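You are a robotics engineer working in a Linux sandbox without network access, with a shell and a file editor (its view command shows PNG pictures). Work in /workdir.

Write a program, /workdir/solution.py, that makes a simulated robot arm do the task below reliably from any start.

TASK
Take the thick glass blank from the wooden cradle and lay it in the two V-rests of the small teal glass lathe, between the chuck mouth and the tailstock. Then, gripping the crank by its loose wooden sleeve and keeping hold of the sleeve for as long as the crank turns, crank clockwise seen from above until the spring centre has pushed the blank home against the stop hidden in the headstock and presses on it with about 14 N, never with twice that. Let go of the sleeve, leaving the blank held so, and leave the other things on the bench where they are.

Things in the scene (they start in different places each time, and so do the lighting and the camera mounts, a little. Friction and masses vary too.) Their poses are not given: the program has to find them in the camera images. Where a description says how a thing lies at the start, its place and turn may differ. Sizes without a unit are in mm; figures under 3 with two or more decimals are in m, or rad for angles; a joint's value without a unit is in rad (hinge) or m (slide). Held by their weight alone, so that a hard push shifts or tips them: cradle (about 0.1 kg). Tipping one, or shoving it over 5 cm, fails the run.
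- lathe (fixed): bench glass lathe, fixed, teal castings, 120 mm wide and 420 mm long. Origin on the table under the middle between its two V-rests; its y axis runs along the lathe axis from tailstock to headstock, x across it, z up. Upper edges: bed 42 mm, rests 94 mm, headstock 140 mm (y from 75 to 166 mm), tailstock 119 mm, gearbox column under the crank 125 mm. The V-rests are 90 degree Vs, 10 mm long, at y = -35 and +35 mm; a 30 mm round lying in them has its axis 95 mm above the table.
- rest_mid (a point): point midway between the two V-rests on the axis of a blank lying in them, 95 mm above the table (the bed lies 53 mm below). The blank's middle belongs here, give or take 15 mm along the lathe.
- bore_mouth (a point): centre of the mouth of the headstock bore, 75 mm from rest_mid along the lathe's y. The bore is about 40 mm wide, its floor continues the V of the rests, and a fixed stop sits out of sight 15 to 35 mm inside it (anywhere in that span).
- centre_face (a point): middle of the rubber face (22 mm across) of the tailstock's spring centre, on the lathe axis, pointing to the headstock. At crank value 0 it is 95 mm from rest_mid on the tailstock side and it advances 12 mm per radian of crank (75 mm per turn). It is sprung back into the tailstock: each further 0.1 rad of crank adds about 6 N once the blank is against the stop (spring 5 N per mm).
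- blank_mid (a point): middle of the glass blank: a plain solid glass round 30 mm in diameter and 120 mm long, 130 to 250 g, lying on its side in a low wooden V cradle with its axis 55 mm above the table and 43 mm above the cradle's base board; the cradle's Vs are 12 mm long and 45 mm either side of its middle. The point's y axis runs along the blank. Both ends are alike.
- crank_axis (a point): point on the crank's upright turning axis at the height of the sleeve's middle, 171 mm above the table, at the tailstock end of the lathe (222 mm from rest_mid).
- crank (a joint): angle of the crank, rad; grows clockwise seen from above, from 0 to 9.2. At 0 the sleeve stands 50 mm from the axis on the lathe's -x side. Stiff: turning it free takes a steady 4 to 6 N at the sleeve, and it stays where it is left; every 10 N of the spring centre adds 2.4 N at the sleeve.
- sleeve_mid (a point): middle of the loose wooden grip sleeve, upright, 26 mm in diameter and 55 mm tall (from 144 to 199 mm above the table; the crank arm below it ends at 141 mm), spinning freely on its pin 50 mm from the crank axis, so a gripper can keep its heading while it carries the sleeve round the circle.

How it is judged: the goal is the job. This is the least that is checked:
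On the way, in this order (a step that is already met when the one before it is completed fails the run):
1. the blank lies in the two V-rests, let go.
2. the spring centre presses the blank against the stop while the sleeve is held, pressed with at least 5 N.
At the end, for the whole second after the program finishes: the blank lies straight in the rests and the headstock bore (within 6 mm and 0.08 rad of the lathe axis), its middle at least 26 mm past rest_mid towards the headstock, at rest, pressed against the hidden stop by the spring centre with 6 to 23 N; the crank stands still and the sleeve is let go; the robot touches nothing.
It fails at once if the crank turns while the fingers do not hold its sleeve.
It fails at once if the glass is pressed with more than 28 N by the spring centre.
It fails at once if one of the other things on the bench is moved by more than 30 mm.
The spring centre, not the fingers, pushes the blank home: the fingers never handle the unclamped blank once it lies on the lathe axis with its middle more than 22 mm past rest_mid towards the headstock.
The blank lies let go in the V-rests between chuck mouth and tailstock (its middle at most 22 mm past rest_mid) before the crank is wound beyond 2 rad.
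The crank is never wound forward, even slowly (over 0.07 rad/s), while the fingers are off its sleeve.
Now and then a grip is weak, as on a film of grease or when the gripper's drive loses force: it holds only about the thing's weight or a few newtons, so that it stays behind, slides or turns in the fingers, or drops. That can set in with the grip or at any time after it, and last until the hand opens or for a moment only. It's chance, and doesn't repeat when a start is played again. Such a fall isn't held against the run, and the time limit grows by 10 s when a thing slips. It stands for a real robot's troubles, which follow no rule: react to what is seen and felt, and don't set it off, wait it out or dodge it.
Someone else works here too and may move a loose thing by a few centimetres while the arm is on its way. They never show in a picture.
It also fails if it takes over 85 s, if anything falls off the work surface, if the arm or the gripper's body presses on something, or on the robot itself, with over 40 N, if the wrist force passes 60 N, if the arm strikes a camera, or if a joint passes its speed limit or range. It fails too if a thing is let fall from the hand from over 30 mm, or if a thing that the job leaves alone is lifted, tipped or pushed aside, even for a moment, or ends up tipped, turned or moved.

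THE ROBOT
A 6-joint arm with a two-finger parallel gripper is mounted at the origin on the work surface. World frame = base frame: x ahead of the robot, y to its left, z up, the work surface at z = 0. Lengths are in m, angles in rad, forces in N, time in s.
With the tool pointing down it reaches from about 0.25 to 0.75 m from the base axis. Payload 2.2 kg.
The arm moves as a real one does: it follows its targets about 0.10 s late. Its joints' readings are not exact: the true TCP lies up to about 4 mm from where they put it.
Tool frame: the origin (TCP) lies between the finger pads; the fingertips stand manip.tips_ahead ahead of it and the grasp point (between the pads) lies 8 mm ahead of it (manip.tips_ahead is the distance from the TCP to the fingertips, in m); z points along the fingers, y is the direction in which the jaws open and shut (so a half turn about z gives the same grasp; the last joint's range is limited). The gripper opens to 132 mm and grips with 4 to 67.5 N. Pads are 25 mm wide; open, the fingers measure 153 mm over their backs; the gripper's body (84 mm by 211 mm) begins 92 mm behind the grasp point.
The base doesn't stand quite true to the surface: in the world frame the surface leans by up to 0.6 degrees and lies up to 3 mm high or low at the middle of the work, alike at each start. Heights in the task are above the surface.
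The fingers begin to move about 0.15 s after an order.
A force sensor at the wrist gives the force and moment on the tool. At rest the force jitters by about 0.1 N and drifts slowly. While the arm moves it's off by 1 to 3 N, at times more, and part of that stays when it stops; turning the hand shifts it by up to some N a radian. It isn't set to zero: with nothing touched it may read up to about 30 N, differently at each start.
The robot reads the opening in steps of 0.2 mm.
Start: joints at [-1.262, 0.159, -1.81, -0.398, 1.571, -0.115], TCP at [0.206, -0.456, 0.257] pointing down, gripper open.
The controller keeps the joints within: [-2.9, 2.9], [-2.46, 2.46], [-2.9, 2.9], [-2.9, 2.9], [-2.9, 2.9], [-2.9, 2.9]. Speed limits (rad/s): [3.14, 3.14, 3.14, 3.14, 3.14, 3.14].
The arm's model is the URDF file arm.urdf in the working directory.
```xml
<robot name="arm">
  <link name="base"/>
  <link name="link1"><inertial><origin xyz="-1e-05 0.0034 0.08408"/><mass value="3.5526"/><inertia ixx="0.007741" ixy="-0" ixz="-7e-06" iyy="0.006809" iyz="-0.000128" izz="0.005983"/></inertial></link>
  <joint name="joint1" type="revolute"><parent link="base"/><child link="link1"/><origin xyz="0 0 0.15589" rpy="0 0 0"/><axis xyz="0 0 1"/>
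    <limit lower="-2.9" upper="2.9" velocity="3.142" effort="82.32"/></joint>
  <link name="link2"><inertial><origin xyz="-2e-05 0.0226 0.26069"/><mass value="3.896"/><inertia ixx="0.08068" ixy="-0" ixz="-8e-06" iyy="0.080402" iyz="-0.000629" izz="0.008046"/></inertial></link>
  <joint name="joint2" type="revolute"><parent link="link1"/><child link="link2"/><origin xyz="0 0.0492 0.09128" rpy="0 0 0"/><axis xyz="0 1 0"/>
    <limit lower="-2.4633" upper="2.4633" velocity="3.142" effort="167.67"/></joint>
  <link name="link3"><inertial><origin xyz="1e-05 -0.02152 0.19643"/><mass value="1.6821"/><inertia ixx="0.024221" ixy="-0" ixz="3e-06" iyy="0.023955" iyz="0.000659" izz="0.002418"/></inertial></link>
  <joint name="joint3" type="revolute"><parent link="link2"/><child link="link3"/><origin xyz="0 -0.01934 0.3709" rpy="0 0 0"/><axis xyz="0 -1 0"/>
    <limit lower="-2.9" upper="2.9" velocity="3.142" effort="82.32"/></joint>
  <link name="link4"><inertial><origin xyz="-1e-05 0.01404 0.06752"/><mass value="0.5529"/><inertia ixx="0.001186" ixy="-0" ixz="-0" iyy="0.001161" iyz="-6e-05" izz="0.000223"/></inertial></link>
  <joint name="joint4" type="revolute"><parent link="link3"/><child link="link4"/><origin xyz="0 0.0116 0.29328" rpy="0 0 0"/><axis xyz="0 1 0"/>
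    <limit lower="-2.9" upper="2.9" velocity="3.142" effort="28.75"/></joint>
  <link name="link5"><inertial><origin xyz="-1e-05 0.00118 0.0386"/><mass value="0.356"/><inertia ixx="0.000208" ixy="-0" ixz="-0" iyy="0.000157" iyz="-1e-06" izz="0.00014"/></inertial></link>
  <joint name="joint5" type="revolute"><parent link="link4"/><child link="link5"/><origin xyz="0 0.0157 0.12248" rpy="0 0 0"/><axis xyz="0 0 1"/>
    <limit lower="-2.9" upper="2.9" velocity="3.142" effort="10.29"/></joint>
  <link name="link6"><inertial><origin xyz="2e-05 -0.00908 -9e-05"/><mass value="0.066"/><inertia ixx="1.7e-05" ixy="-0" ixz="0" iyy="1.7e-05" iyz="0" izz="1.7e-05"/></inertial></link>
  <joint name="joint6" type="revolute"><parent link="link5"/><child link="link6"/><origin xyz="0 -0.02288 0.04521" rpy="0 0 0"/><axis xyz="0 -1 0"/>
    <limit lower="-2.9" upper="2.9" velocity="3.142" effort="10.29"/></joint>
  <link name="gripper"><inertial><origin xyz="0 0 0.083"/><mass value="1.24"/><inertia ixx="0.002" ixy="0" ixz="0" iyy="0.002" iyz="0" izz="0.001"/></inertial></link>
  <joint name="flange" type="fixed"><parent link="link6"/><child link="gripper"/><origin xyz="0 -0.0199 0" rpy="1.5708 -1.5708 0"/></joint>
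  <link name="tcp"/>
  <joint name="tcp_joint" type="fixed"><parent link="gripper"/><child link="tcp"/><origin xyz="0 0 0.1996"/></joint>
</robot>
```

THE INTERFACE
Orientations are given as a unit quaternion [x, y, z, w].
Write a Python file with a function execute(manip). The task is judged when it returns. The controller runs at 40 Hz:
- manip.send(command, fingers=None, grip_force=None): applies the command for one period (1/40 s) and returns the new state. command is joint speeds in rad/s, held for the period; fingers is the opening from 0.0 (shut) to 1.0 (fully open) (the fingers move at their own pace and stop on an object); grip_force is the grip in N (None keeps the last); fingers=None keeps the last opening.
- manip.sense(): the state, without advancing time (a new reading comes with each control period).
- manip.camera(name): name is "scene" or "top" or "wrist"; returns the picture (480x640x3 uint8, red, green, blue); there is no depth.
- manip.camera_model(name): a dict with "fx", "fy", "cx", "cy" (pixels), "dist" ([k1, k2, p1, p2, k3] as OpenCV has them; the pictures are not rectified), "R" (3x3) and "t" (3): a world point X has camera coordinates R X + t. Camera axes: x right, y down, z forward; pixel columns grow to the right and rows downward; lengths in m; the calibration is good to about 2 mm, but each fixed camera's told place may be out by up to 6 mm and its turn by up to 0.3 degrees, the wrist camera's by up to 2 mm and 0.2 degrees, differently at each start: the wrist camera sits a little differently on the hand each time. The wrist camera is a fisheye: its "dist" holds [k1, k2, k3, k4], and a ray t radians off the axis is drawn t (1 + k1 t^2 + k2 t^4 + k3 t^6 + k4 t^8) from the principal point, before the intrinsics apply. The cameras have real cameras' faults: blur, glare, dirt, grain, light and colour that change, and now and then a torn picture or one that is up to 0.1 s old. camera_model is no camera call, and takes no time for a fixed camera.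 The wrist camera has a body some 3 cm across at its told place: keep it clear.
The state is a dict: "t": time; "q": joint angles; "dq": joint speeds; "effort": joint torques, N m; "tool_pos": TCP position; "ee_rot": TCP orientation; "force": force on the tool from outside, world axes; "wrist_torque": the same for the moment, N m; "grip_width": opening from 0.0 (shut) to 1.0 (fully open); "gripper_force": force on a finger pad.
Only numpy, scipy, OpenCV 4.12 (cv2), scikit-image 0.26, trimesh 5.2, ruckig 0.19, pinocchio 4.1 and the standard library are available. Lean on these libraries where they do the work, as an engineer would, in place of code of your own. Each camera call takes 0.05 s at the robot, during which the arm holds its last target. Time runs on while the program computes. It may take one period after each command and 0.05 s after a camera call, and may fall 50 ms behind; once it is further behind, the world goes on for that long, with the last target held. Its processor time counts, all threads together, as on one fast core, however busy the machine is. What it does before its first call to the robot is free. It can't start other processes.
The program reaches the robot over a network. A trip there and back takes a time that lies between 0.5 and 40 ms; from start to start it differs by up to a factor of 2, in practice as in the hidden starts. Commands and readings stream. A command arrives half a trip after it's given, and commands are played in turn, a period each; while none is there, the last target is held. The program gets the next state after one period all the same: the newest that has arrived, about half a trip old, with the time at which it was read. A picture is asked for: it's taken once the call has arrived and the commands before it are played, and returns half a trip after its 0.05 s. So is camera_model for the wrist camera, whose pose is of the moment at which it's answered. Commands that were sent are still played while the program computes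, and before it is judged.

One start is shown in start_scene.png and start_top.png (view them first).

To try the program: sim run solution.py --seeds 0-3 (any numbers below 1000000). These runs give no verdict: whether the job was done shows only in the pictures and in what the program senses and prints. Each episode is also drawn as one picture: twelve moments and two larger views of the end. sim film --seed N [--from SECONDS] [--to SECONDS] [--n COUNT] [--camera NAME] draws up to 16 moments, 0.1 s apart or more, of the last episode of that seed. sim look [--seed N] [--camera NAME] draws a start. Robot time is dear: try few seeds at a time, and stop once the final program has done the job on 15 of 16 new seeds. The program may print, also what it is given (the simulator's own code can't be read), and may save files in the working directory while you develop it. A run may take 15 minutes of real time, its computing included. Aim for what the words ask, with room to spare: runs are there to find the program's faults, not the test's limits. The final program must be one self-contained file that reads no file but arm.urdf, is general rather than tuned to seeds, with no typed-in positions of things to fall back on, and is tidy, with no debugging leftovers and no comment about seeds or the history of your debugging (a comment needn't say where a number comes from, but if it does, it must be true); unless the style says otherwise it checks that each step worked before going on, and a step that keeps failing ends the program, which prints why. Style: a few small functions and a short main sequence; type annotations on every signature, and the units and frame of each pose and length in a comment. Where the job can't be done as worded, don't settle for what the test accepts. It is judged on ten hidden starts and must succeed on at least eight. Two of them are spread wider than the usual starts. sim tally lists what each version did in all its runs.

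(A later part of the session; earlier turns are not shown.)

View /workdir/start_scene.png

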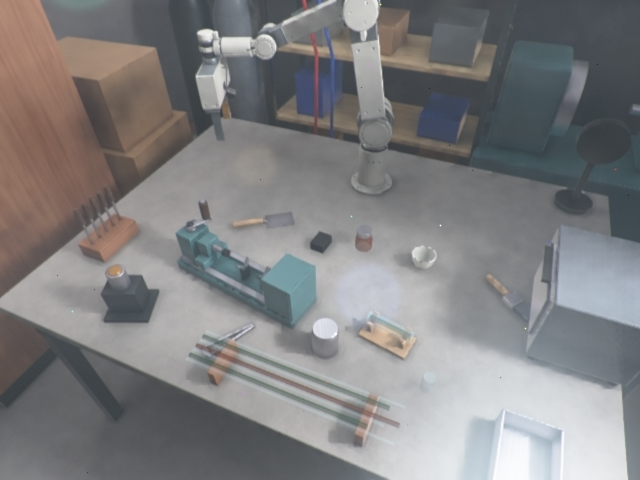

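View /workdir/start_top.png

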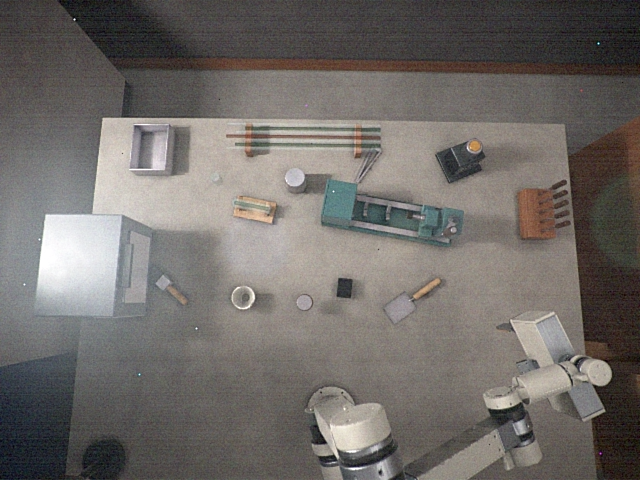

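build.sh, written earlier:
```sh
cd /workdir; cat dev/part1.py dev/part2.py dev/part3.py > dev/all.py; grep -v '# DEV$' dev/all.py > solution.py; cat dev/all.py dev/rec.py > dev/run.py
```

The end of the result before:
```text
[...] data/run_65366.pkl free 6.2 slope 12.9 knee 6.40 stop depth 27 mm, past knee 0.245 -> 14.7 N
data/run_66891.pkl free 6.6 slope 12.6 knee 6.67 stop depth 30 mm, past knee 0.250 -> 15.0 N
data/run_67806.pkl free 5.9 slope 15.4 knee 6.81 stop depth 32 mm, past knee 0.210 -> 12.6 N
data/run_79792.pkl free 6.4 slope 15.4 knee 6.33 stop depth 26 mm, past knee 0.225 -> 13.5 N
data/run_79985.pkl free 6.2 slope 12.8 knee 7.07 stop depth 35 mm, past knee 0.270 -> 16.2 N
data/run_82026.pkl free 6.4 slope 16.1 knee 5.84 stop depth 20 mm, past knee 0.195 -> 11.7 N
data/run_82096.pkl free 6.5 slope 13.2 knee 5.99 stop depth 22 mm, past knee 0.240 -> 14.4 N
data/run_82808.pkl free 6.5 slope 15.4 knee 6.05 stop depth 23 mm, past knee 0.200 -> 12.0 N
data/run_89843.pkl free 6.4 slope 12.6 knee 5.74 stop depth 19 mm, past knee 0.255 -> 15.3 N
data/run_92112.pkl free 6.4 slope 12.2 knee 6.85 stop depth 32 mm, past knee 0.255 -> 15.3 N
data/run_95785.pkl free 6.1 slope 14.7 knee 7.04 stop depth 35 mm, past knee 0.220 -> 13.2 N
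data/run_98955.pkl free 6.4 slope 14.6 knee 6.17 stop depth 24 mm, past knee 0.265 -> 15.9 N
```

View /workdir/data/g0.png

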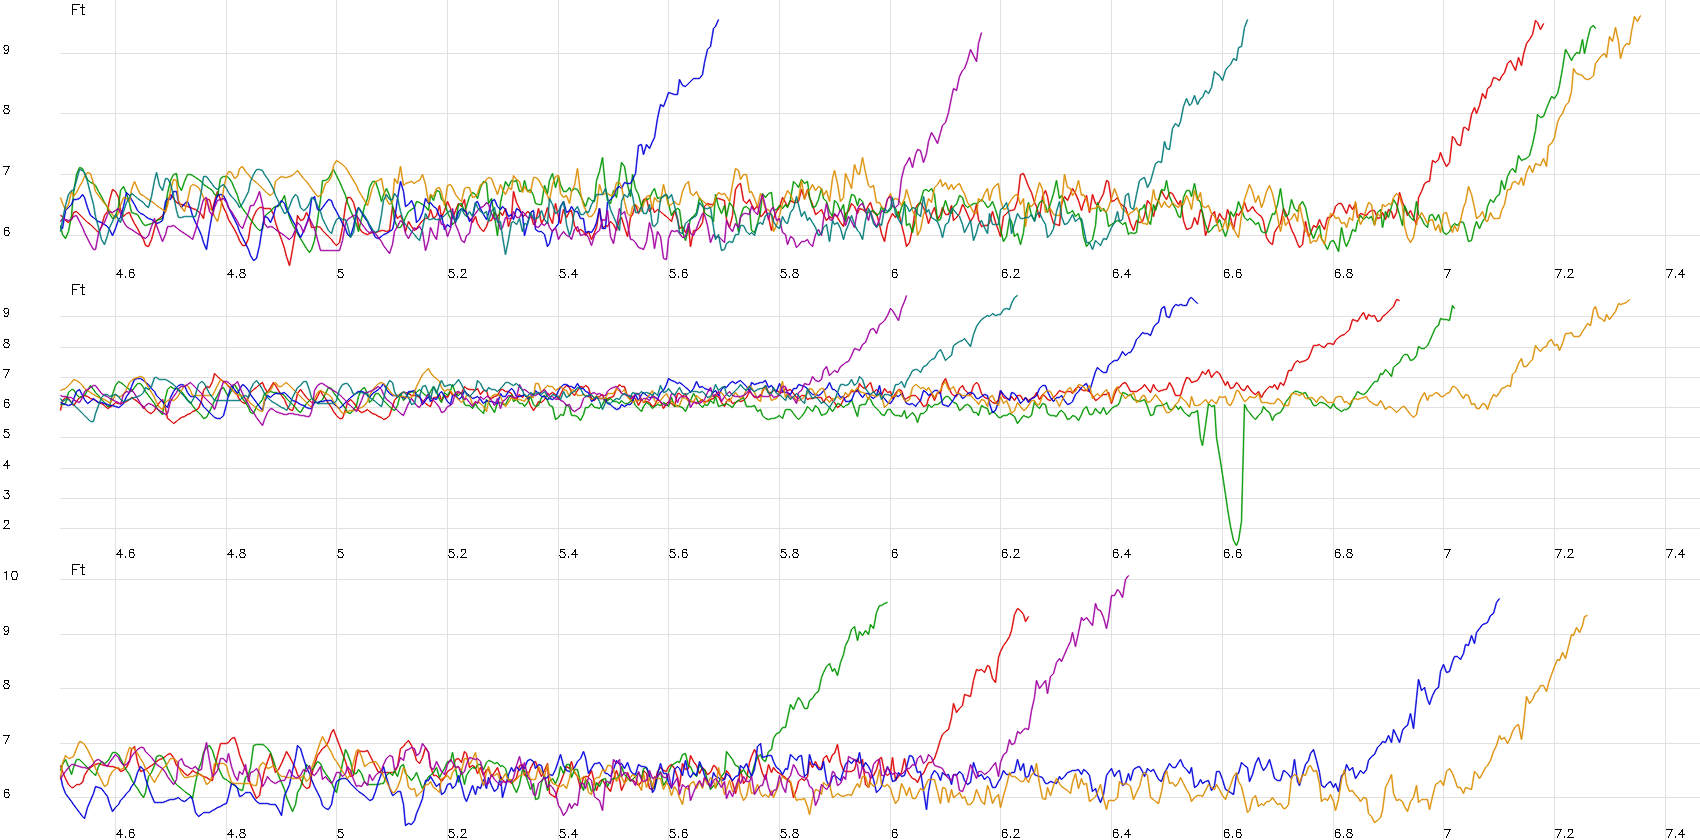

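```bash
cd /workdir; python - <<'E'
import sys; sys.path.insert(0,'dev'); from ed import edit
edit('dev/part3.py',
("        for self.grip in [*np.linspace(SOFT_GRIP, GRIP, 8), *[GRIP] * 10]:\n","        for _ in range(18):\n            self.grip = min(self.grip + 5.0, GRIP)\n"),
("BLANK_OPENING = 0.056  # m","BLANK_OPENING = 0.05  # m, at which the fingers are about as wide as the cradle"),
("FIRST_STOP, LAST_STOP = 0.065 / 0.012, 0.085 / 0.012  # crank angles between which the blank meets the stop",
 "FIRST_STOP, LAST_STOP = 0.065 / 0.012, 0.085 / 0.012  # rad: the blank meets the stop after 65 to 85 mm of travel"),
('"""Ease the push on the sleeve, felt along the world direction backward, without reversing it; then open."""','"""Back the order off a little along a world direction, so the hand springs less; open and lift clear."""'),
("TRAVEL_Z = 0.25  # m, TCP height at which","TRAVEL_Z = 0.25  # m, world height of the TCP at which"),
("CARRY_Z = 0.19  # m, TCP height at which","CARRY_Z = 0.19  # m, world height of the TCP at which"),
("        self.joints = np.array(self.state[\"q\"])  # as ordered, like pose, opening (m) and grip (N)","        self.joints = np.array(self.state[\"q\"])  # rad, as ordered; so are pose, opening (m) and grip (N)"),
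("        self.zero = np.array(self.state[\"force\"])\n","        self.zero = np.array(self.state[\"force\"])  # N, world axes\n"),
("    def look(self, camera: str = \"wrist\", settle: float = 0.3) -> View:\n","    def look(self, camera: str = \"wrist\", settle: float = 0.3) -> View:\n        \"\"\"Let the arm settle for so long (s) and take an averaged picture.\"\"\"\n"),
("    seat = target[2] + GRASP_AHEAD\n","    seat = target[2] + GRASP_AHEAD  # m, world height of the TCP with the blank in the rests\n"),
("    centre, axis = (point","    # World position (m) of the crank's axis, in terms of the ordered TCP and of the measured one.\n    centre, axis = (point"),
("def clamp_blank(arm: Arm, lathe: Array, angle: float) -> float:\n    \"\"\"Crank until the blank is pressed against the stop; returns the force felt (N at the centre).\"\"\"",
 "def clamp_blank(arm: Arm, lathe: Array, angle: float) -> tuple[float, float]:\n    \"\"\"Crank until the blank is pressed against the stop; returns the crank's angle and that force (N).\"\"\""),
("            return rise / LOAD_PER_N","            return angle, rise / LOAD_PER_N"),
("        force = clamp_blank(arm, lathe, angle)\n        print(f\"Done: the blank presses on the stop with about {force:.0f} N.\")","        angle, force = clamp_blank(arm, lathe, angle)\n        print(f\"Done: at crank angle {angle:.2f} rad the blank presses on the stop with about {force:.0f} N.\")"),
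("PRESS_RISE = 3.0  # N at the sleeve; the blank's friction and the arm's lag add the rest of the 14 N","PRESS_RISE = 3.1  # N at the sleeve at which to stop ordering; the arm's lag adds the rest of the 14 N"),
("            speed, recent = 0.0, []","            speed, recent = 0.0, []  # the rise didn't last: sensor noise"))
edit('dev/part2.py',("def reachable(points: Array) -> Array:\n","def reachable(points: Array) -> Array:\n    \"\"\"Which world points (m) the hand can reach, ahead of the base.\"\"\"\n"),
("def lies_in_rests(lathe: Array, blank: Array) -> bool:\n    x, y, z = to_local(lathe, blank[:3])\n    return abs(x) < 0.008 and abs(y) < 0.015 and abs(z - AXIS_Z) < 0.012 and abs(wrap(blank[3] - lathe[3], np.pi)) < 0.06",
 "def lies_in_rests(lathe: Array, blank: Array) -> bool:\n    x, y, z = to_local(lathe, blank[:3])  # m, lathe frame\n    skew = wrap(blank[3] - lathe[3], np.pi)\n    return abs(x) < 0.008 and abs(y) < 0.015 and abs(z - AXIS_Z) < 0.012 and abs(skew) < 0.06"),
("# Lathe frame, m.\nAXIS_Z, CRADLE_AXIS_Z, HEADSTOCK_Z, BLANK_RADIUS = 0.095, 0.055, 0.14, 0.015\nCRANK_AXIS, CRANK_RADIUS, CAP_Z = (0.0, -0.222, 0.171), 0.05, 0.203",
 "AXIS_Z, CRADLE_AXIS_Z, HEADSTOCK_Z, CAP_Z = 0.095, 0.055, 0.14, 0.203  # m above the table\nBLANK_RADIUS, CRANK_RADIUS = 0.015, 0.05  # m\nCRANK_AXIS = (0.0, -0.222, 0.171)  # m, lathe frame"),
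("    return level_grid(np.array([0.0, 0.0, z]), REACH[1] + 0.04, 0.004)[:, 215:]","    grid = level_grid(np.array([0.0, 0.0, z]), REACH[1] + 0.04, 0.004)\n    return grid[:, grid[0, :, 0] > 0.058]"))
edit('dev/part1.py',("    scores = np.array([np.min([cv2.filter2D(values, -1, contrast_kernel(part, heading, step)) for part in parts], axis=0)\n                       for heading in headings])",
"    scores = np.min([[cv2.filter2D(values, -1, contrast_kernel(part, heading, step)) for heading in headings]\n                     for part in parts], axis=0)"))
E
sh dev/build.sh; grep -n "DEV\|CAPS\|SLID\b" solution.py; awk 'length>120' solution.py; wc -l solution.py; sim run solution.py --seeds 100-107
```

```text
770 solution.py
seed 100: ran (51.04 s, 1.59 s of it while the program computed)
  peaks (forces smoothed over 0.04 s; joint_speed as a share of its limit): {'wrist_N': 23.02, 'joint_speed': 0.69}
  printed:
    Done: at crank angle 6.63 rad the blank presses on the stop with about 14 N.
seed 101: ran (53.5 s, 1.61 s of it while the program computed)
  peaks (forces smoothed over 0.04 s; joint_speed as a share of its limit): {'wrist_N': 17.4, 'joint_speed': 0.62}
  printed:
    Done: at crank angle 7.21 rad the blank presses on the stop with about 14 N.
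seed 102: ran (55.06 s, 1.56 s of it while the program computed)
  peaks (forces smoothed over 0.04 s; joint_speed as a share of its limit): {'wrist_N': 18.47, 'joint_speed': 0.65}
  printed:
    The grip on the sleeve slipped: gripping again.
    Done: at crank angle 6.45 rad the blank presses on the stop with about 14 N.
seed 103: ran (45.54 s, 1.62 s of it while the program computed)
  peaks (forces smoothed over 0.04 s; joint_speed as a share of its limit): {'wrist_N': 22.26, 'joint_speed': 0.58}
  printed:
    Done: at crank angle 5.84 rad the blank presses on the stop with about 14 N.
seed 104: ran (53.1 s, 1.57 s of it while the program computed)
  peaks (forces smoothed over 0.04 s; joint_speed as a share of its limit): {'wrist_N': 24.47, 'joint_speed': 0.74}
  printed:
    Done: at crank angle 6.93 rad the blank presses on the stop with about 13 N.
seed 105: ran (47.08 s, 1.57 s of it while the program computed)
  peaks (forces smoothed over 0.04 s; joint_speed as a share of its limit): {'wrist_N': 20.52, 'joint_speed': 0.58}
  printed:
    Done: at crank angle 6.01 rad the blank presses on the stop with about 14 N.
seed 106: ran (44.62 s, 1.58 s of it while the program computed)
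  peaks (forces smoothed over 0.04 s; joint_speed as a share of its limit): {'wrist_N': 24.5, 'joint_speed': 0.65}
  printed:
    Done: at crank angle 5.90 rad the blank presses on the stop with about 14 N.
seed 107: ran (43.86 s, 1.62 s of it while the program computed)
  peaks (forces smoothed over 0.04 s; joint_speed as a share of its limit): {'wrist_N': 20.69, 'joint_speed': 0.66}
  printed:
    Done: at crank angle 5.78 rad the blank presses on the stop with about 14 N.
seed 100 drawn, picture: /workdir/pics/film_40_100.png
seed 101 drawn, picture: /workdir/pics/film_40_101.png
seed 102 drawn, picture: /workdir/pics/film_40_102.png
seed 103 drawn, picture: /workdir/pics/film_40_103.png
seed 104 drawn, picture: /workdir/pics/film_40_104.png
seed 105 drawn, picture: /workdir/pics/film_40_105.png
seed 106 drawn, picture: /workdir/pics/film_40_106.png
seed 107 drawn, picture: /workdir/pics/film_40_107.png
8 run
```

```bash
cd /workdir; python -c "
import cv2,numpy as np
ims=[cv2.resize(cv2.imread('pics/film_40_%d.png'%i)[760:1020,730:1050],None,fx=1.5,fy=1.5,interpolation=cv2.INTER_CUBIC) for i in range(100,108)]
cv2.imwrite('data/g0.png',np.vstack([np.hstack(ims[:4]),np.hstack(ims[4:])]))"; sim film --seed 102 --from 22 --to 52 --n 16 --camera wrist
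```

View /workdir/data/g0.png

```text
picture: /workdir/pics/part_0_102.png
```

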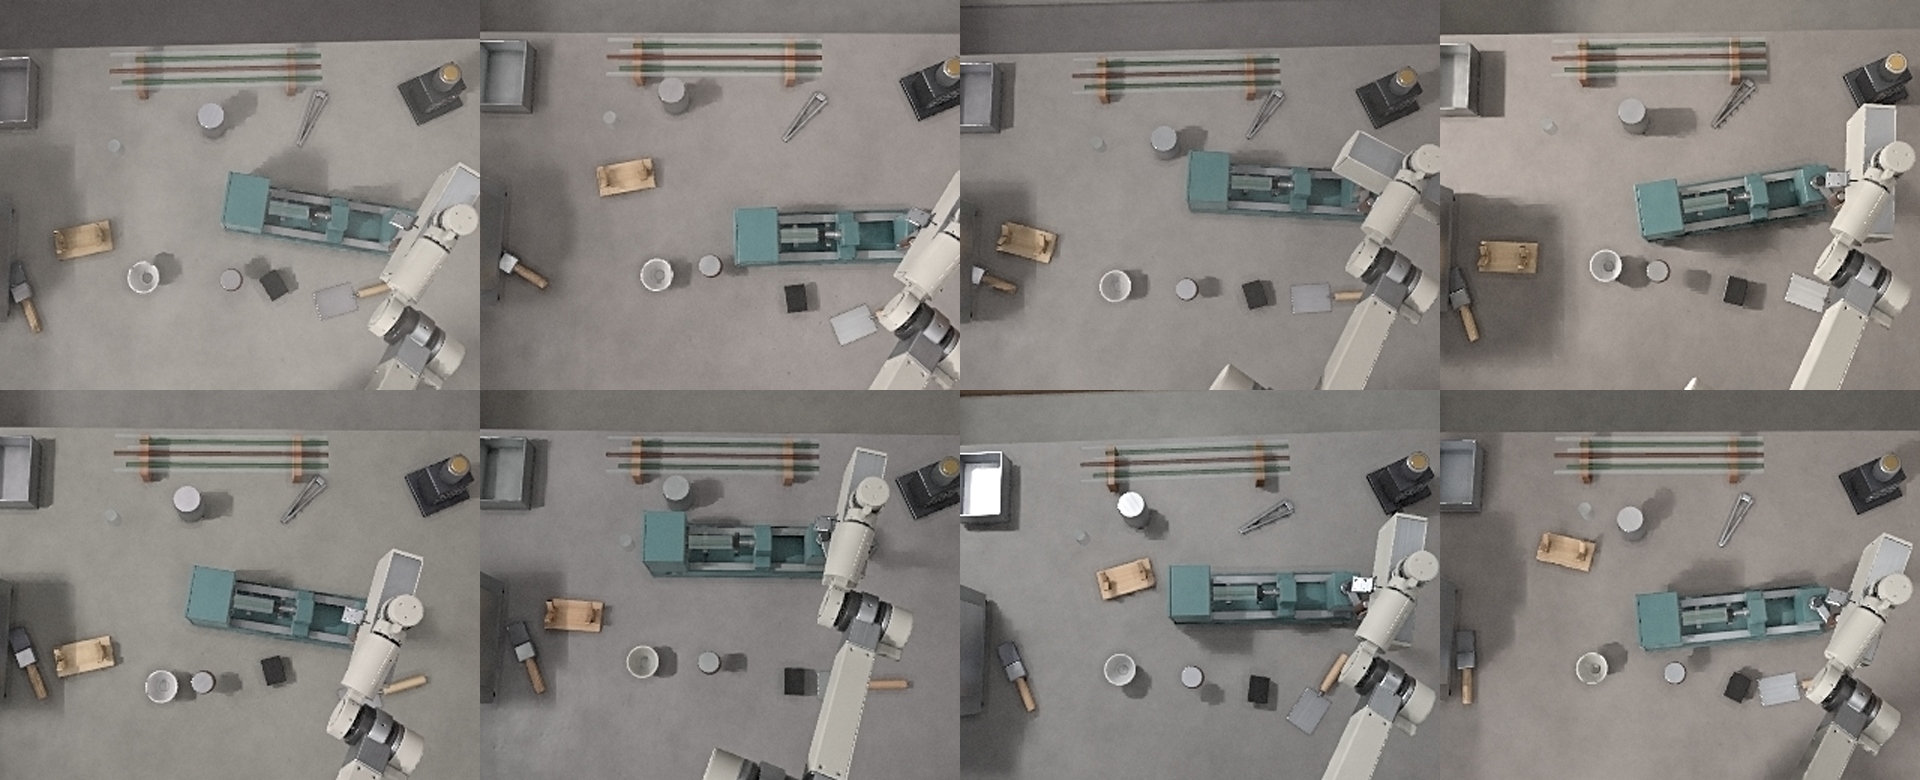

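View /workdir/pics/part_0_102.png

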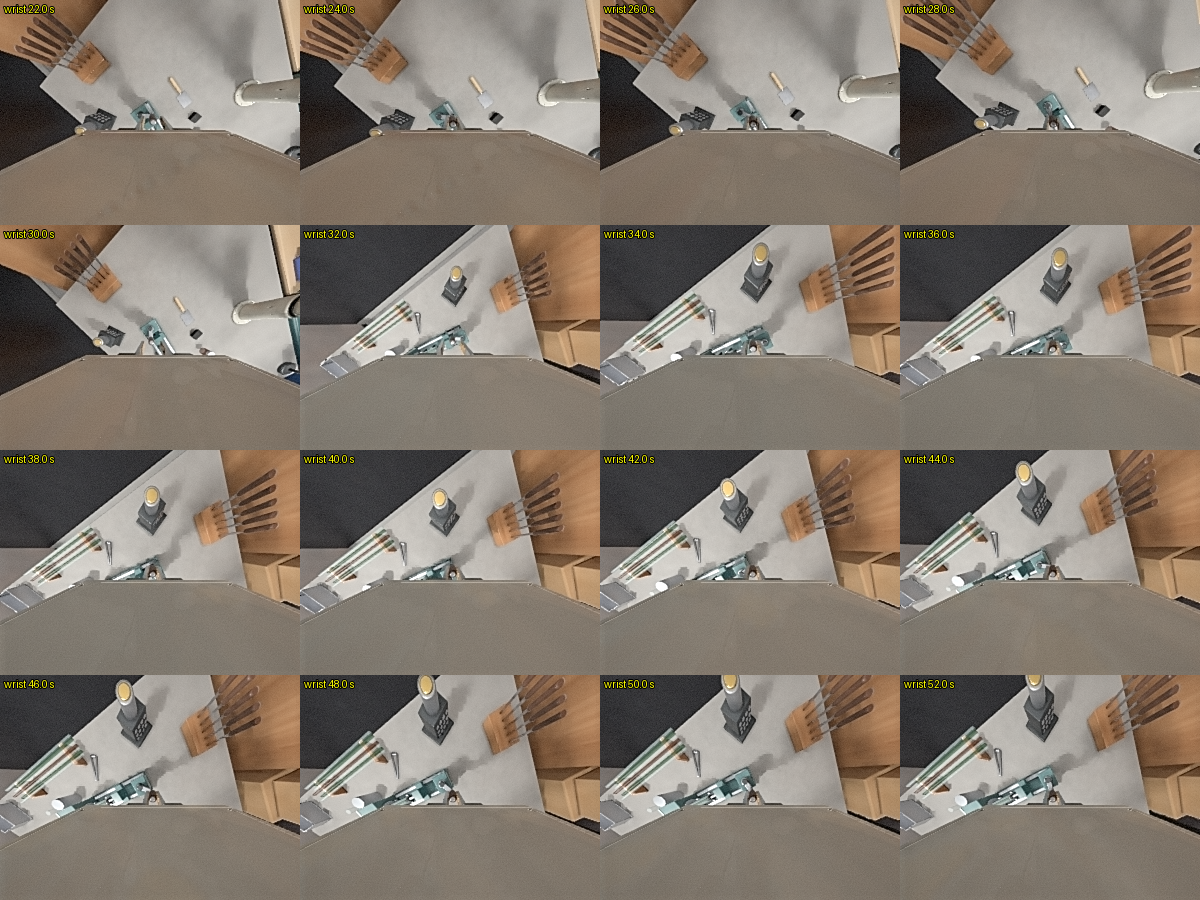

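```bash
cd /workdir; sim run dev/run.py --seeds 102 | tail -16
```

```text
     19.2 blank [-0.0009 -0.0043  0.095 ] 0.0006936656034055577
     20.9 cap [ 0.5213 -0.284   0.2015] 0.21764056
     24.2 closed 0.024357570262919313 39.91928398421635 [ 2.7518 -0.3715  6.3841]
     28.5 eased 5.124172131147169 3.2622408279152353 [-2.9037  1.545  10.8473]
     29.3 turned 1.8546647039246706 None
     29.3 The grip on the sleeve slipped: gripping again.
     31.7 cap [ 0.5793 -0.27    0.2015] 0.31996322
     34.6 closed 0.024357570262919313 39.99819338321686 [ 0.2453 -1.4457 -0.4698]
     53.1 eased 9.7331398694849 9.629289247472968 [-2.8915 -9.1963  0.2675]
     53.9 turned 6.46313481981654 3.3377541642405735
     54.5 after 6.4287152248989745
     54.5 Done: at crank angle 6.46 rad the blank presses on the stop with about 14 N.
    data/run_83990.pkl
    slid -0.0075 0.001 nan 0 score [0.0178 0.0532 0.0912]
seed 102 drawn, picture: /workdir/pics/film_41_102.png
1 run
```

```bash
cd /workdir; python - <<'E'
import pickle,numpy as np,cv2
S,crops=pickle.load(open('data/run_83990.pklx','rb')); S=np.array(S); np.set_printoptions(precision=3,suppress=True,linewidth=200)
print(np.c_[S[:,0],S[:,1]*1e3,S[:,2]][:26].T)
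c=[(t,x) for t,x in crops if 24.3<t<28.2][4:]+[(t,x) for t,x in crops if t>34.7][4::12]
ims=[cv2.putText(cv2.resize(np.clip(x[50:125,35:105,::-1]*1.5,0,255).astype(np.uint8),None,fx=3,fy=3,interpolation=cv2.INTER_CUBIC),'%.1f'%t,(3,15),0,.5,(0,0,255)) for t,x in c][:27]
ims+=[ims[0]*0]*(-len(ims)%9)
cv2.imwrite('data/g0.png',np.vstack([np.hstack(ims[i:i+9]) for i in range(0,len(ims),9)]))
E
```

View /workdir/data/g0.png

```text
[[24.783 25.008 25.233 25.467 25.692 25.917 26.142 26.367 26.6   26.825 27.05  27.275 27.5   27.733 27.958 28.183 28.183 35.183 35.408 35.633 35.858 36.092 36.317 36.542 36.767 36.992]
 [ 0.     0.5    0.5    0.5    0.5    0.     0.5    0.     0.5    0.5    0.5    0.5    0.5    1.     0.5   -7.5   -7.     0.     0.     0.     0.    -0.5    0.     0.    -0.5    0.   ]
 [ 0.105  0.107  0.112  0.112  0.113  0.112  0.103  0.108  0.103  0.106  0.108  0.101  0.105  0.114  0.108  0.019  0.018  0.132  0.128  0.116  0.119  0.129  0.121  0.12   0.122  0.111]]
```

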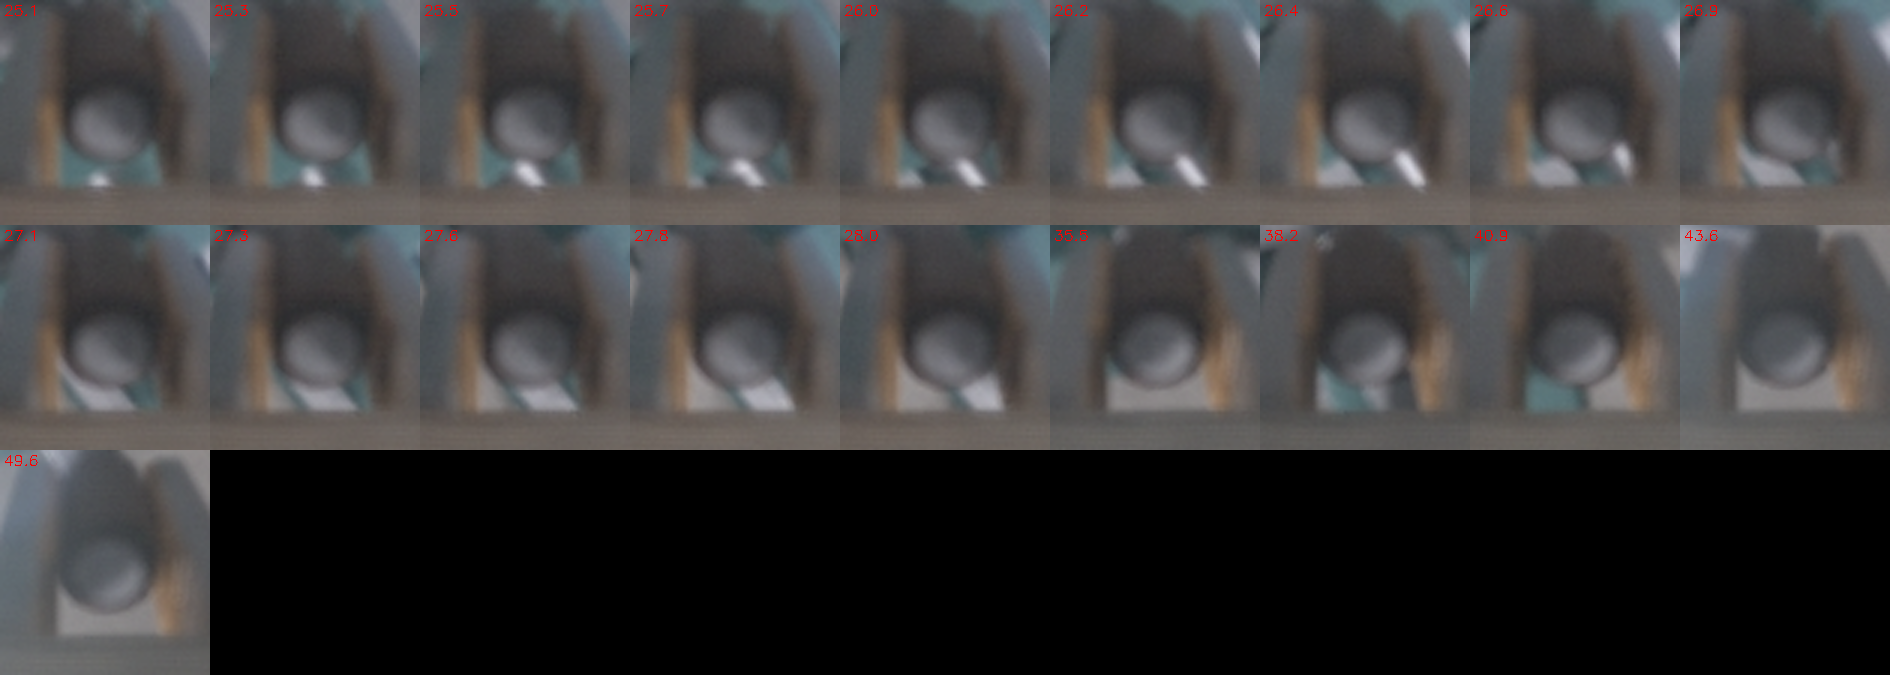

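```bash
cd /workdir; python - <<'E'
import pickle,numpy as np,cv2
S,crops=pickle.load(open('data/run_83990.pklx','rb'))
c=[(t,x) for t,x in crops if 27.9<t<28.6]
cv2.imwrite('data/g0.png',np.hstack([cv2.putText(cv2.resize(x[...,::-1],None,fx=3,fy=3,interpolation=cv2.INTER_CUBIC),'%.2f'%t,(3,15),0,.5,(0,0,255)) for t,x in c]))
E
```

View /workdir/data/g0.png

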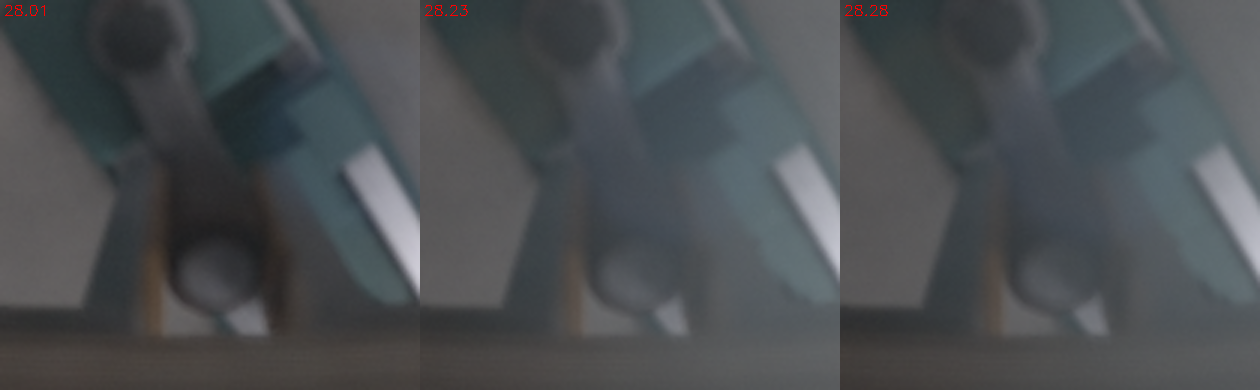

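```bash
cd /workdir; python - <<'E'
s=open('dev/part3.py').read()
a=s.index('    view, pads = arm.look(settle=0.0)'); b=s.index('def free_load')
s=s[:a]+'''    first, pads = arm.look(settle=0.0), unit(arm.pose[3])[None]
    rim = np.append(arm.state["tool_pos"][:2], lathe[2] + CAP_Z) + 0.0065 * pads  # m, world frame
    shifts: list[float] = []  # m along the pads, from the pictures in which glare doesn't hide the rim

    def moved(view: View) -> bool:
        (shift,), (contrast,) = edge_shifts(view, rim, pads, BROWN, 0.009)
        SLID.append((arm.state["t"], shift, contrast))  # DEV
        if contrast > 0.045:
            shifts.append(shift)
            return abs(shift - shifts[0]) > MAX_SLIDE
        return False

    moved(first)
    return lambda: moved(make_view([arm.manip.camera("wrist")], first.model, True))


'''+s[b:]
open('dev/part3.py','w').write(s)
E
sh dev/build.sh; (cat dev/run.py dev/hook.txt; echo "DROP=9999;WEAK=150;FAKE=True") > dev/fault.py; sim run dev/fault.py --seeds 102 | tail -14;  sim run solution.py --seeds 200-207 | grep -v drawn
```

```text
     24.1 closed 0.024357570262919313 39.908389122917356 [ 2.8753 -0.5853  6.3672]
     30.2 eased 5.183159862182513 3.6388647435232557 [-0.9764  3.6472  3.9644]
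     30.9 turned 2.532866681189355 None
     30.9 The grip on the sleeve slipped: gripping again.
     32.7 cap [ 0.6023 -0.291   0.2015] 0.24831036
     35.8 closed 0.024357570262919313 39.97869215905666 [-1.1278 -1.6163  9.1673]
     52.5 eased 9.22624590915677 9.265582482859074 [-3.2178 -8.7136  0.1068]
     53.3 turned 6.489126729387203 3.368067258360427
     53.9 after 6.432853132316496
     53.9 Done: at crank angle 6.49 rad the blank presses on the stop with about 14 N.
    data/run_83990.pkl
    slid -0.009 0.002 nan 0 score [0.0087 0.0935 0.1324]
seed 102 drawn, picture: /workdir/pics/film_42_102.png
1 run
seed 200: ran (49.72 s, 1.6 s of it while the program computed)
  peaks (forces smoothed over 0.04 s; joint_speed as a share of its limit): {'wrist_N': 20.71, 'joint_speed': 0.63}
  printed:
    Done: at crank angle 6.55 rad the blank presses on the stop with about 15 N.
seed 201: ran (48.48 s, 1.61 s of it while the program computed)
  peaks (forces smoothed over 0.04 s; joint_speed as a share of its limit): {'wrist_N': 34.45, 'joint_speed': 0.66}
  printed:
    Done: at crank angle 6.50 rad the blank presses on the stop with about 13 N.
seed 202: ran (47.32 s, 1.59 s of it while the program computed)
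  peaks (forces smoothed over 0.04 s; joint_speed as a share of its limit): {'wrist_N': 30.77, 'joint_speed': 0.65}
  printed:
    Done: at crank angle 6.39 rad the blank presses on the stop with about 15 N.
seed 203: ran (53.99 s, 1.6 s of it while the program computed)
  peaks (forces smoothed over 0.04 s; joint_speed as a share of its limit): {'wrist_N': 23.82, 'joint_speed': 0.7}
  printed:
    Done: at crank angle 7.13 rad the blank presses on the stop with about 14 N.
seed 204: ran (49.91 s, 1.6 s of it while the program computed)
  peaks (forces smoothed over 0.04 s; joint_speed as a share of its limit): {'wrist_N': 22.56, 'joint_speed': 0.6}
  printed:
    Done: at crank angle 6.47 rad the blank presses on the stop with about 13 N.
seed 205: ran (44.62 s, 1.55 s of it while the program computed)
  peaks (forces smoothed over 0.04 s; joint_speed as a share of its limit): {'wrist_N': 17.34, 'joint_speed': 0.63}
  printed:
    Done: at crank angle 5.87 rad the blank presses on the stop with about 13 N.
seed 206: ran (48.1 s, 1.6 s of it while the program computed)
  peaks (forces smoothed over 0.04 s; joint_speed as a share of its limit): {'wrist_N': 19.56, 'joint_speed': 0.66}
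  printed:
    Done: at crank angle 6.52 rad the blank presses on the stop with about 15 N.
seed 207: ran (50.22 s, 1.57 s of it while the program computed)
  peaks (forces smoothed over 0.04 s; joint_speed as a share of its limit): {'wrist_N': 25.24, 'joint_speed': 0.67}
  printed:
    Done: at crank angle 6.46 rad the blank presses on the stop with about 13 N.
8 run
```

```bash
cd /workdir; sim run solution.py --seeds 208-215 | grep -v drawn; python -c "
import cv2,numpy as np,glob
ims=[cv2.resize(cv2.imread(sorted(glob.glob('pics/film_*_%d.png'%i))[-1])[760:1020,700:1060],None,fx=1.35,fy=1.35,interpolation=cv2.INTER_CUBIC) for i in range(200,216)]
cv2.imwrite('data/g0.png',np.vstack([np.hstack(ims[i:i+4]) for i in range(0,16,4)]))"; sim tally | tail -30
```

View /workdir/data/g0.png

```text
seed 208: ran (52.65 s, 1.63 s of it while the program computed)
  peaks (forces smoothed over 0.04 s; joint_speed as a share of its limit): {'wrist_N': 15.19, 'joint_speed': 0.57}
  printed:
    Done: at crank angle 7.01 rad the blank presses on the stop with about 15 N.
seed 209: ran (49.85 s, 1.68 s of it while the program computed)
  peaks (forces smoothed over 0.04 s; joint_speed as a share of its limit): {'wrist_N': 33.28, 'joint_speed': 0.64}
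  printed:
    Done: at crank angle 6.87 rad the blank presses on the stop with about 14 N.
seed 210: ran (49.06 s, 1.56 s of it while the program computed)
  peaks (forces smoothed over 0.04 s; joint_speed as a share of its limit): {'wrist_N': 26.76, 'joint_speed': 0.67}
  printed:
    Done: at crank angle 6.60 rad the blank presses on the stop with about 15 N.
seed 211: ran (7.97 s, 0.12 s of it while the program computed)
  peaks (forces smoothed over 0.04 s; joint_speed as a share of its limit): {'wrist_N': 2.34, 'joint_speed': 0.65}
  printed:
    Stopped: the lathe and its crank don't fit the wrist pictures.
seed 212: ran (46.06 s, 1.56 s of it while the program computed)
  peaks (forces smoothed over 0.04 s; joint_speed as a share of its limit): {'wrist_N': 24.45, 'joint_speed': 0.59}
  printed:
    Done: at crank angle 5.89 rad the blank presses on the stop with about 14 N.
seed 213: ran (53.27 s, 1.62 s of it while the program computed)
  peaks (forces smoothed over 0.04 s; joint_speed as a share of its limit): {'wrist_N': 28.88, 'joint_speed': 0.64}
  printed:
    Done: at crank angle 7.06 rad the blank presses on the stop with about 14 N.
seed 214: ran (46.93 s, 1.5 s of it while the program computed)
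  peaks (forces smoothed over 0.04 s; joint_speed as a share of its limit): {'wrist_N': 18.25, 'joint_speed': 0.63}
  printed:
    Done: at crank angle 6.26 rad the blank presses on the stop with about 14 N.
seed 215: ran (42.58 s, 1.58 s of it while the program computed)
  peaks (forces smoothed over 0.04 s; joint_speed as a share of its limit): {'wrist_N': 18.85, 'joint_speed': 0.59}
  printed:
    Done: at crank angle 5.79 rad the blank presses on the stop with about 14 N.
8 run
versions 1-5: 11 runs
version 6, dev/run.py: 6 runs, on seeds 20-25; peak wrist force 26 N, highest fall 0 mm, largest shift of a thing to be left alone 3 mm
version 7, dev/short.py: 1 runs, on seeds 24; peak wrist force 3 N, highest fall 0 mm, largest shift of a thing to be left alone 0 mm
version 8, dev/fault.py: 2 runs, on seeds 21,23; peak wrist force 20 N, highest fall 116 mm, largest shift of a thing to be left alone 1 mm
version 9, dev/fault.py: 1 runs, on seeds 23; peak wrist force 25 N, highest fall 16 mm, largest shift of a thing to be left alone 0 mm
version 10, dev/fault2.py: 1 runs, on seeds 26; peak wrist force 3 N, highest fall 0 mm, largest shift of a thing to be left alone 0 mm
version 11, dev/fault2.py: 1 runs, on seeds 26; peak wrist force 26 N, highest fall 1 mm, largest shift of a thing to be left alone 2 mm
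version 12, dev/run.py: 5 runs, on seeds 30-34; peak wrist force 25 N, highest fall 0 mm, largest shift of a thing to be left alone 2 mm
version 13, dev/run.py: 4 runs, on seeds 32,40-42; peak wrist force 24 N, highest fall 0 mm, largest shift of a thing to be left alone 2 mm
version 14, solution.py: 8 runs, on seeds 100-107; peak wrist force 24 N, highest fall 0 mm, largest shift of a thing to be left alone 2 mm
version 15, dev/run.py: 1 runs, on seeds 102; peak wrist force 20 N, highest fall 0 mm, largest shift of a thing to be left alone 1 mm
version 16, dev/fault.py: 1 runs, on seeds 102; peak wrist force 18 N, highest fall 0 mm, largest shift of a thing to be left alone 0 mm
version 17, solution.py as it stands: 16 runs, on seeds 200-215; peak wrist force 34 N, highest fall 0 mm, largest shift of a thing to be left alone 2 mm
```

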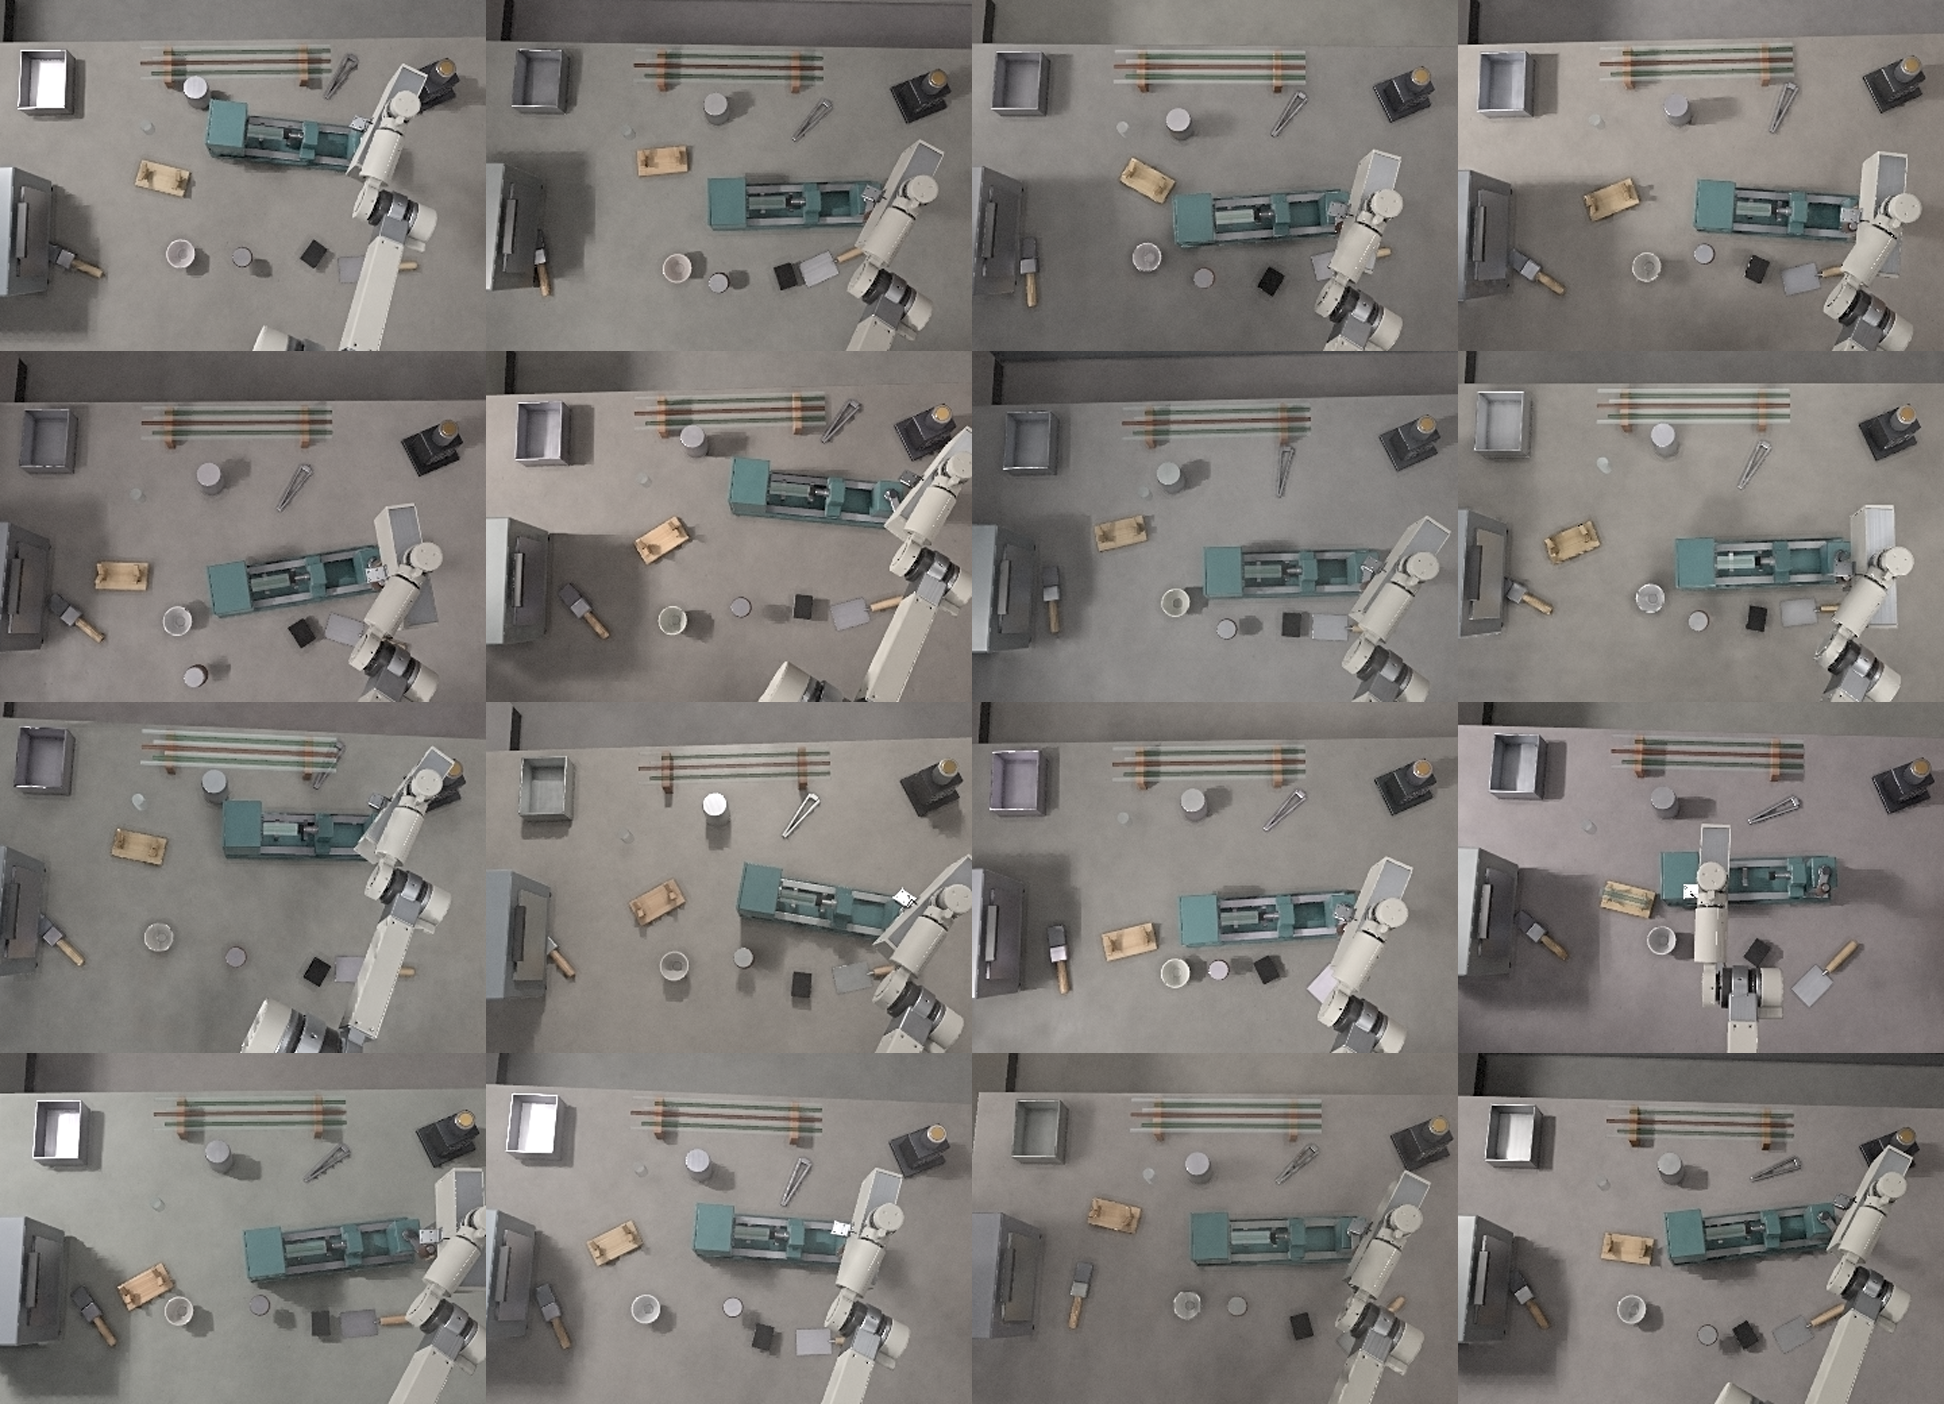

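```bash
cd /workdir; f=$(sim look --seed 211 --camera top | awk '{print $2}'); cp $f data/g0.png; python - <<E
import sys,pickle,glob,cv2,numpy as np
sys.dont_write_bytecode=True
import solution as S
m=pickle.load(open(glob.glob('data/p0_*')[0],'rb'))['top'][0]
print(S.spot_lathe(S.make_view([cv2.imread('$f')[:,:,::-1]],m,False)))
import ast
t=ast.parse(open('solution.py').read())
print([n.name for n in ast.walk(t) if isinstance(n,ast.FunctionDef) and (n.returns is None or any(a.annotation is None and a.arg!='self' for a in n.args.args))])
E
grep -n -i "seed\|DEV\|open(\"" solution.py; sim film --seed 211 --from 1 --to 7.5 --n 8 --camera top
```

View /workdir/data/g0.png

```text
[0.54799998 0.019      0.         1.57079633]
[]
picture: /workdir/pics/part_1_211.png
```

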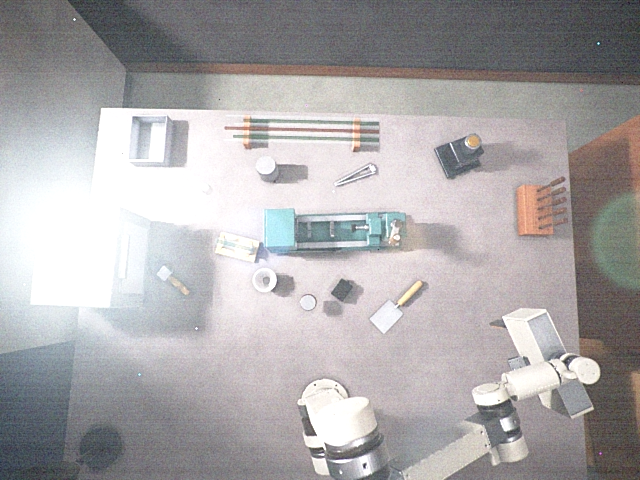

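```bash
cd /workdir; f=$(sim look --seed 211 --camera wrist | awk '{print $2}'); cp $f data/g0.png
```

View /workdir/data/g0.png

View /workdir/pics/part_1_211.png

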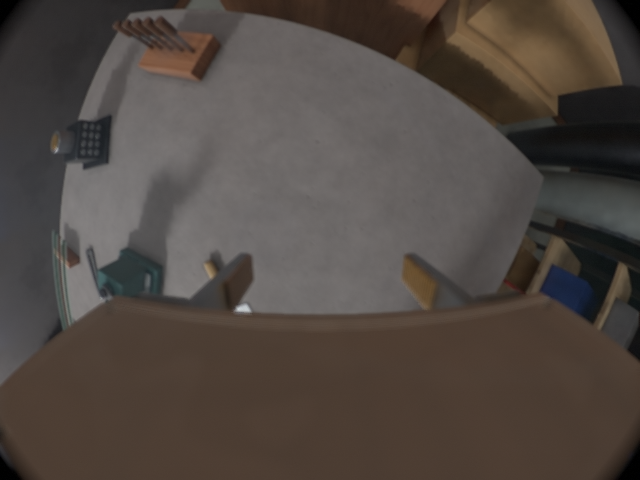

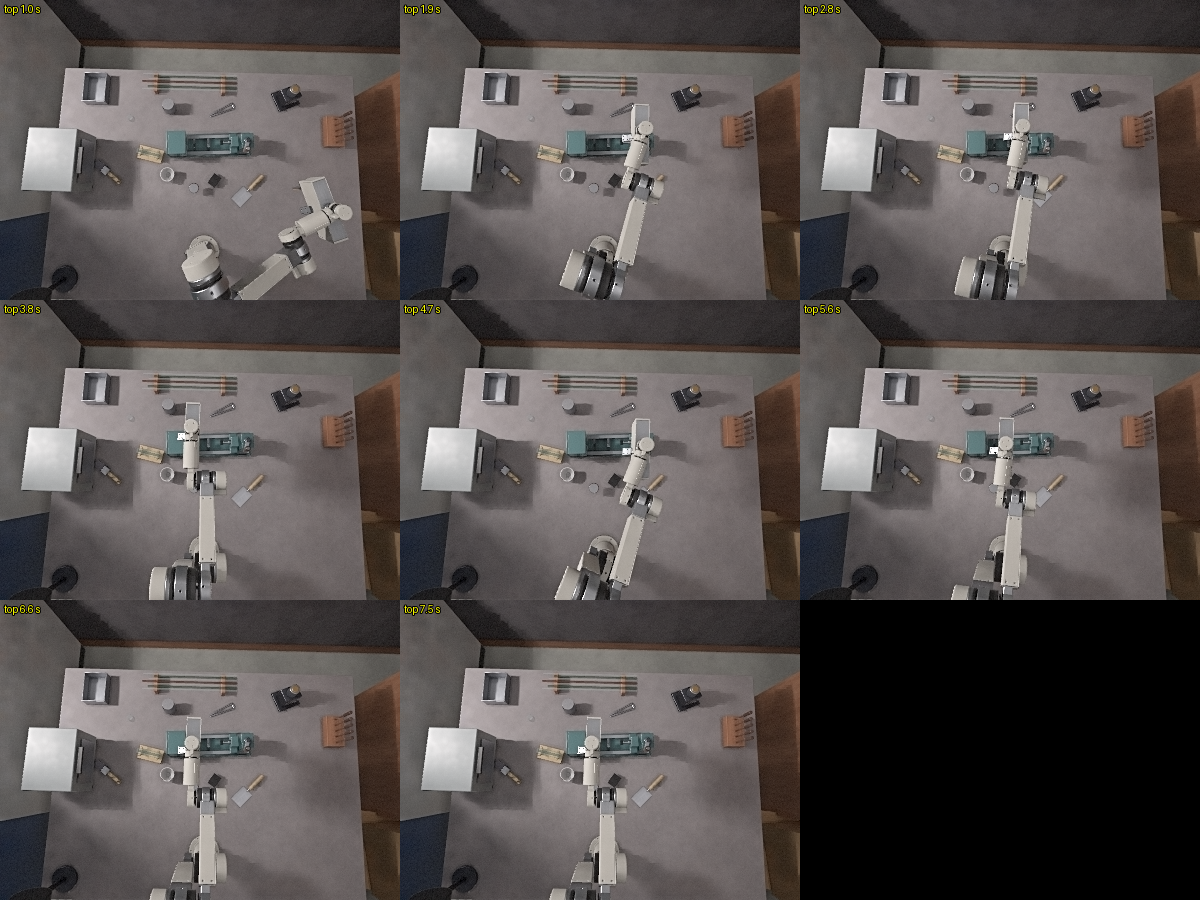

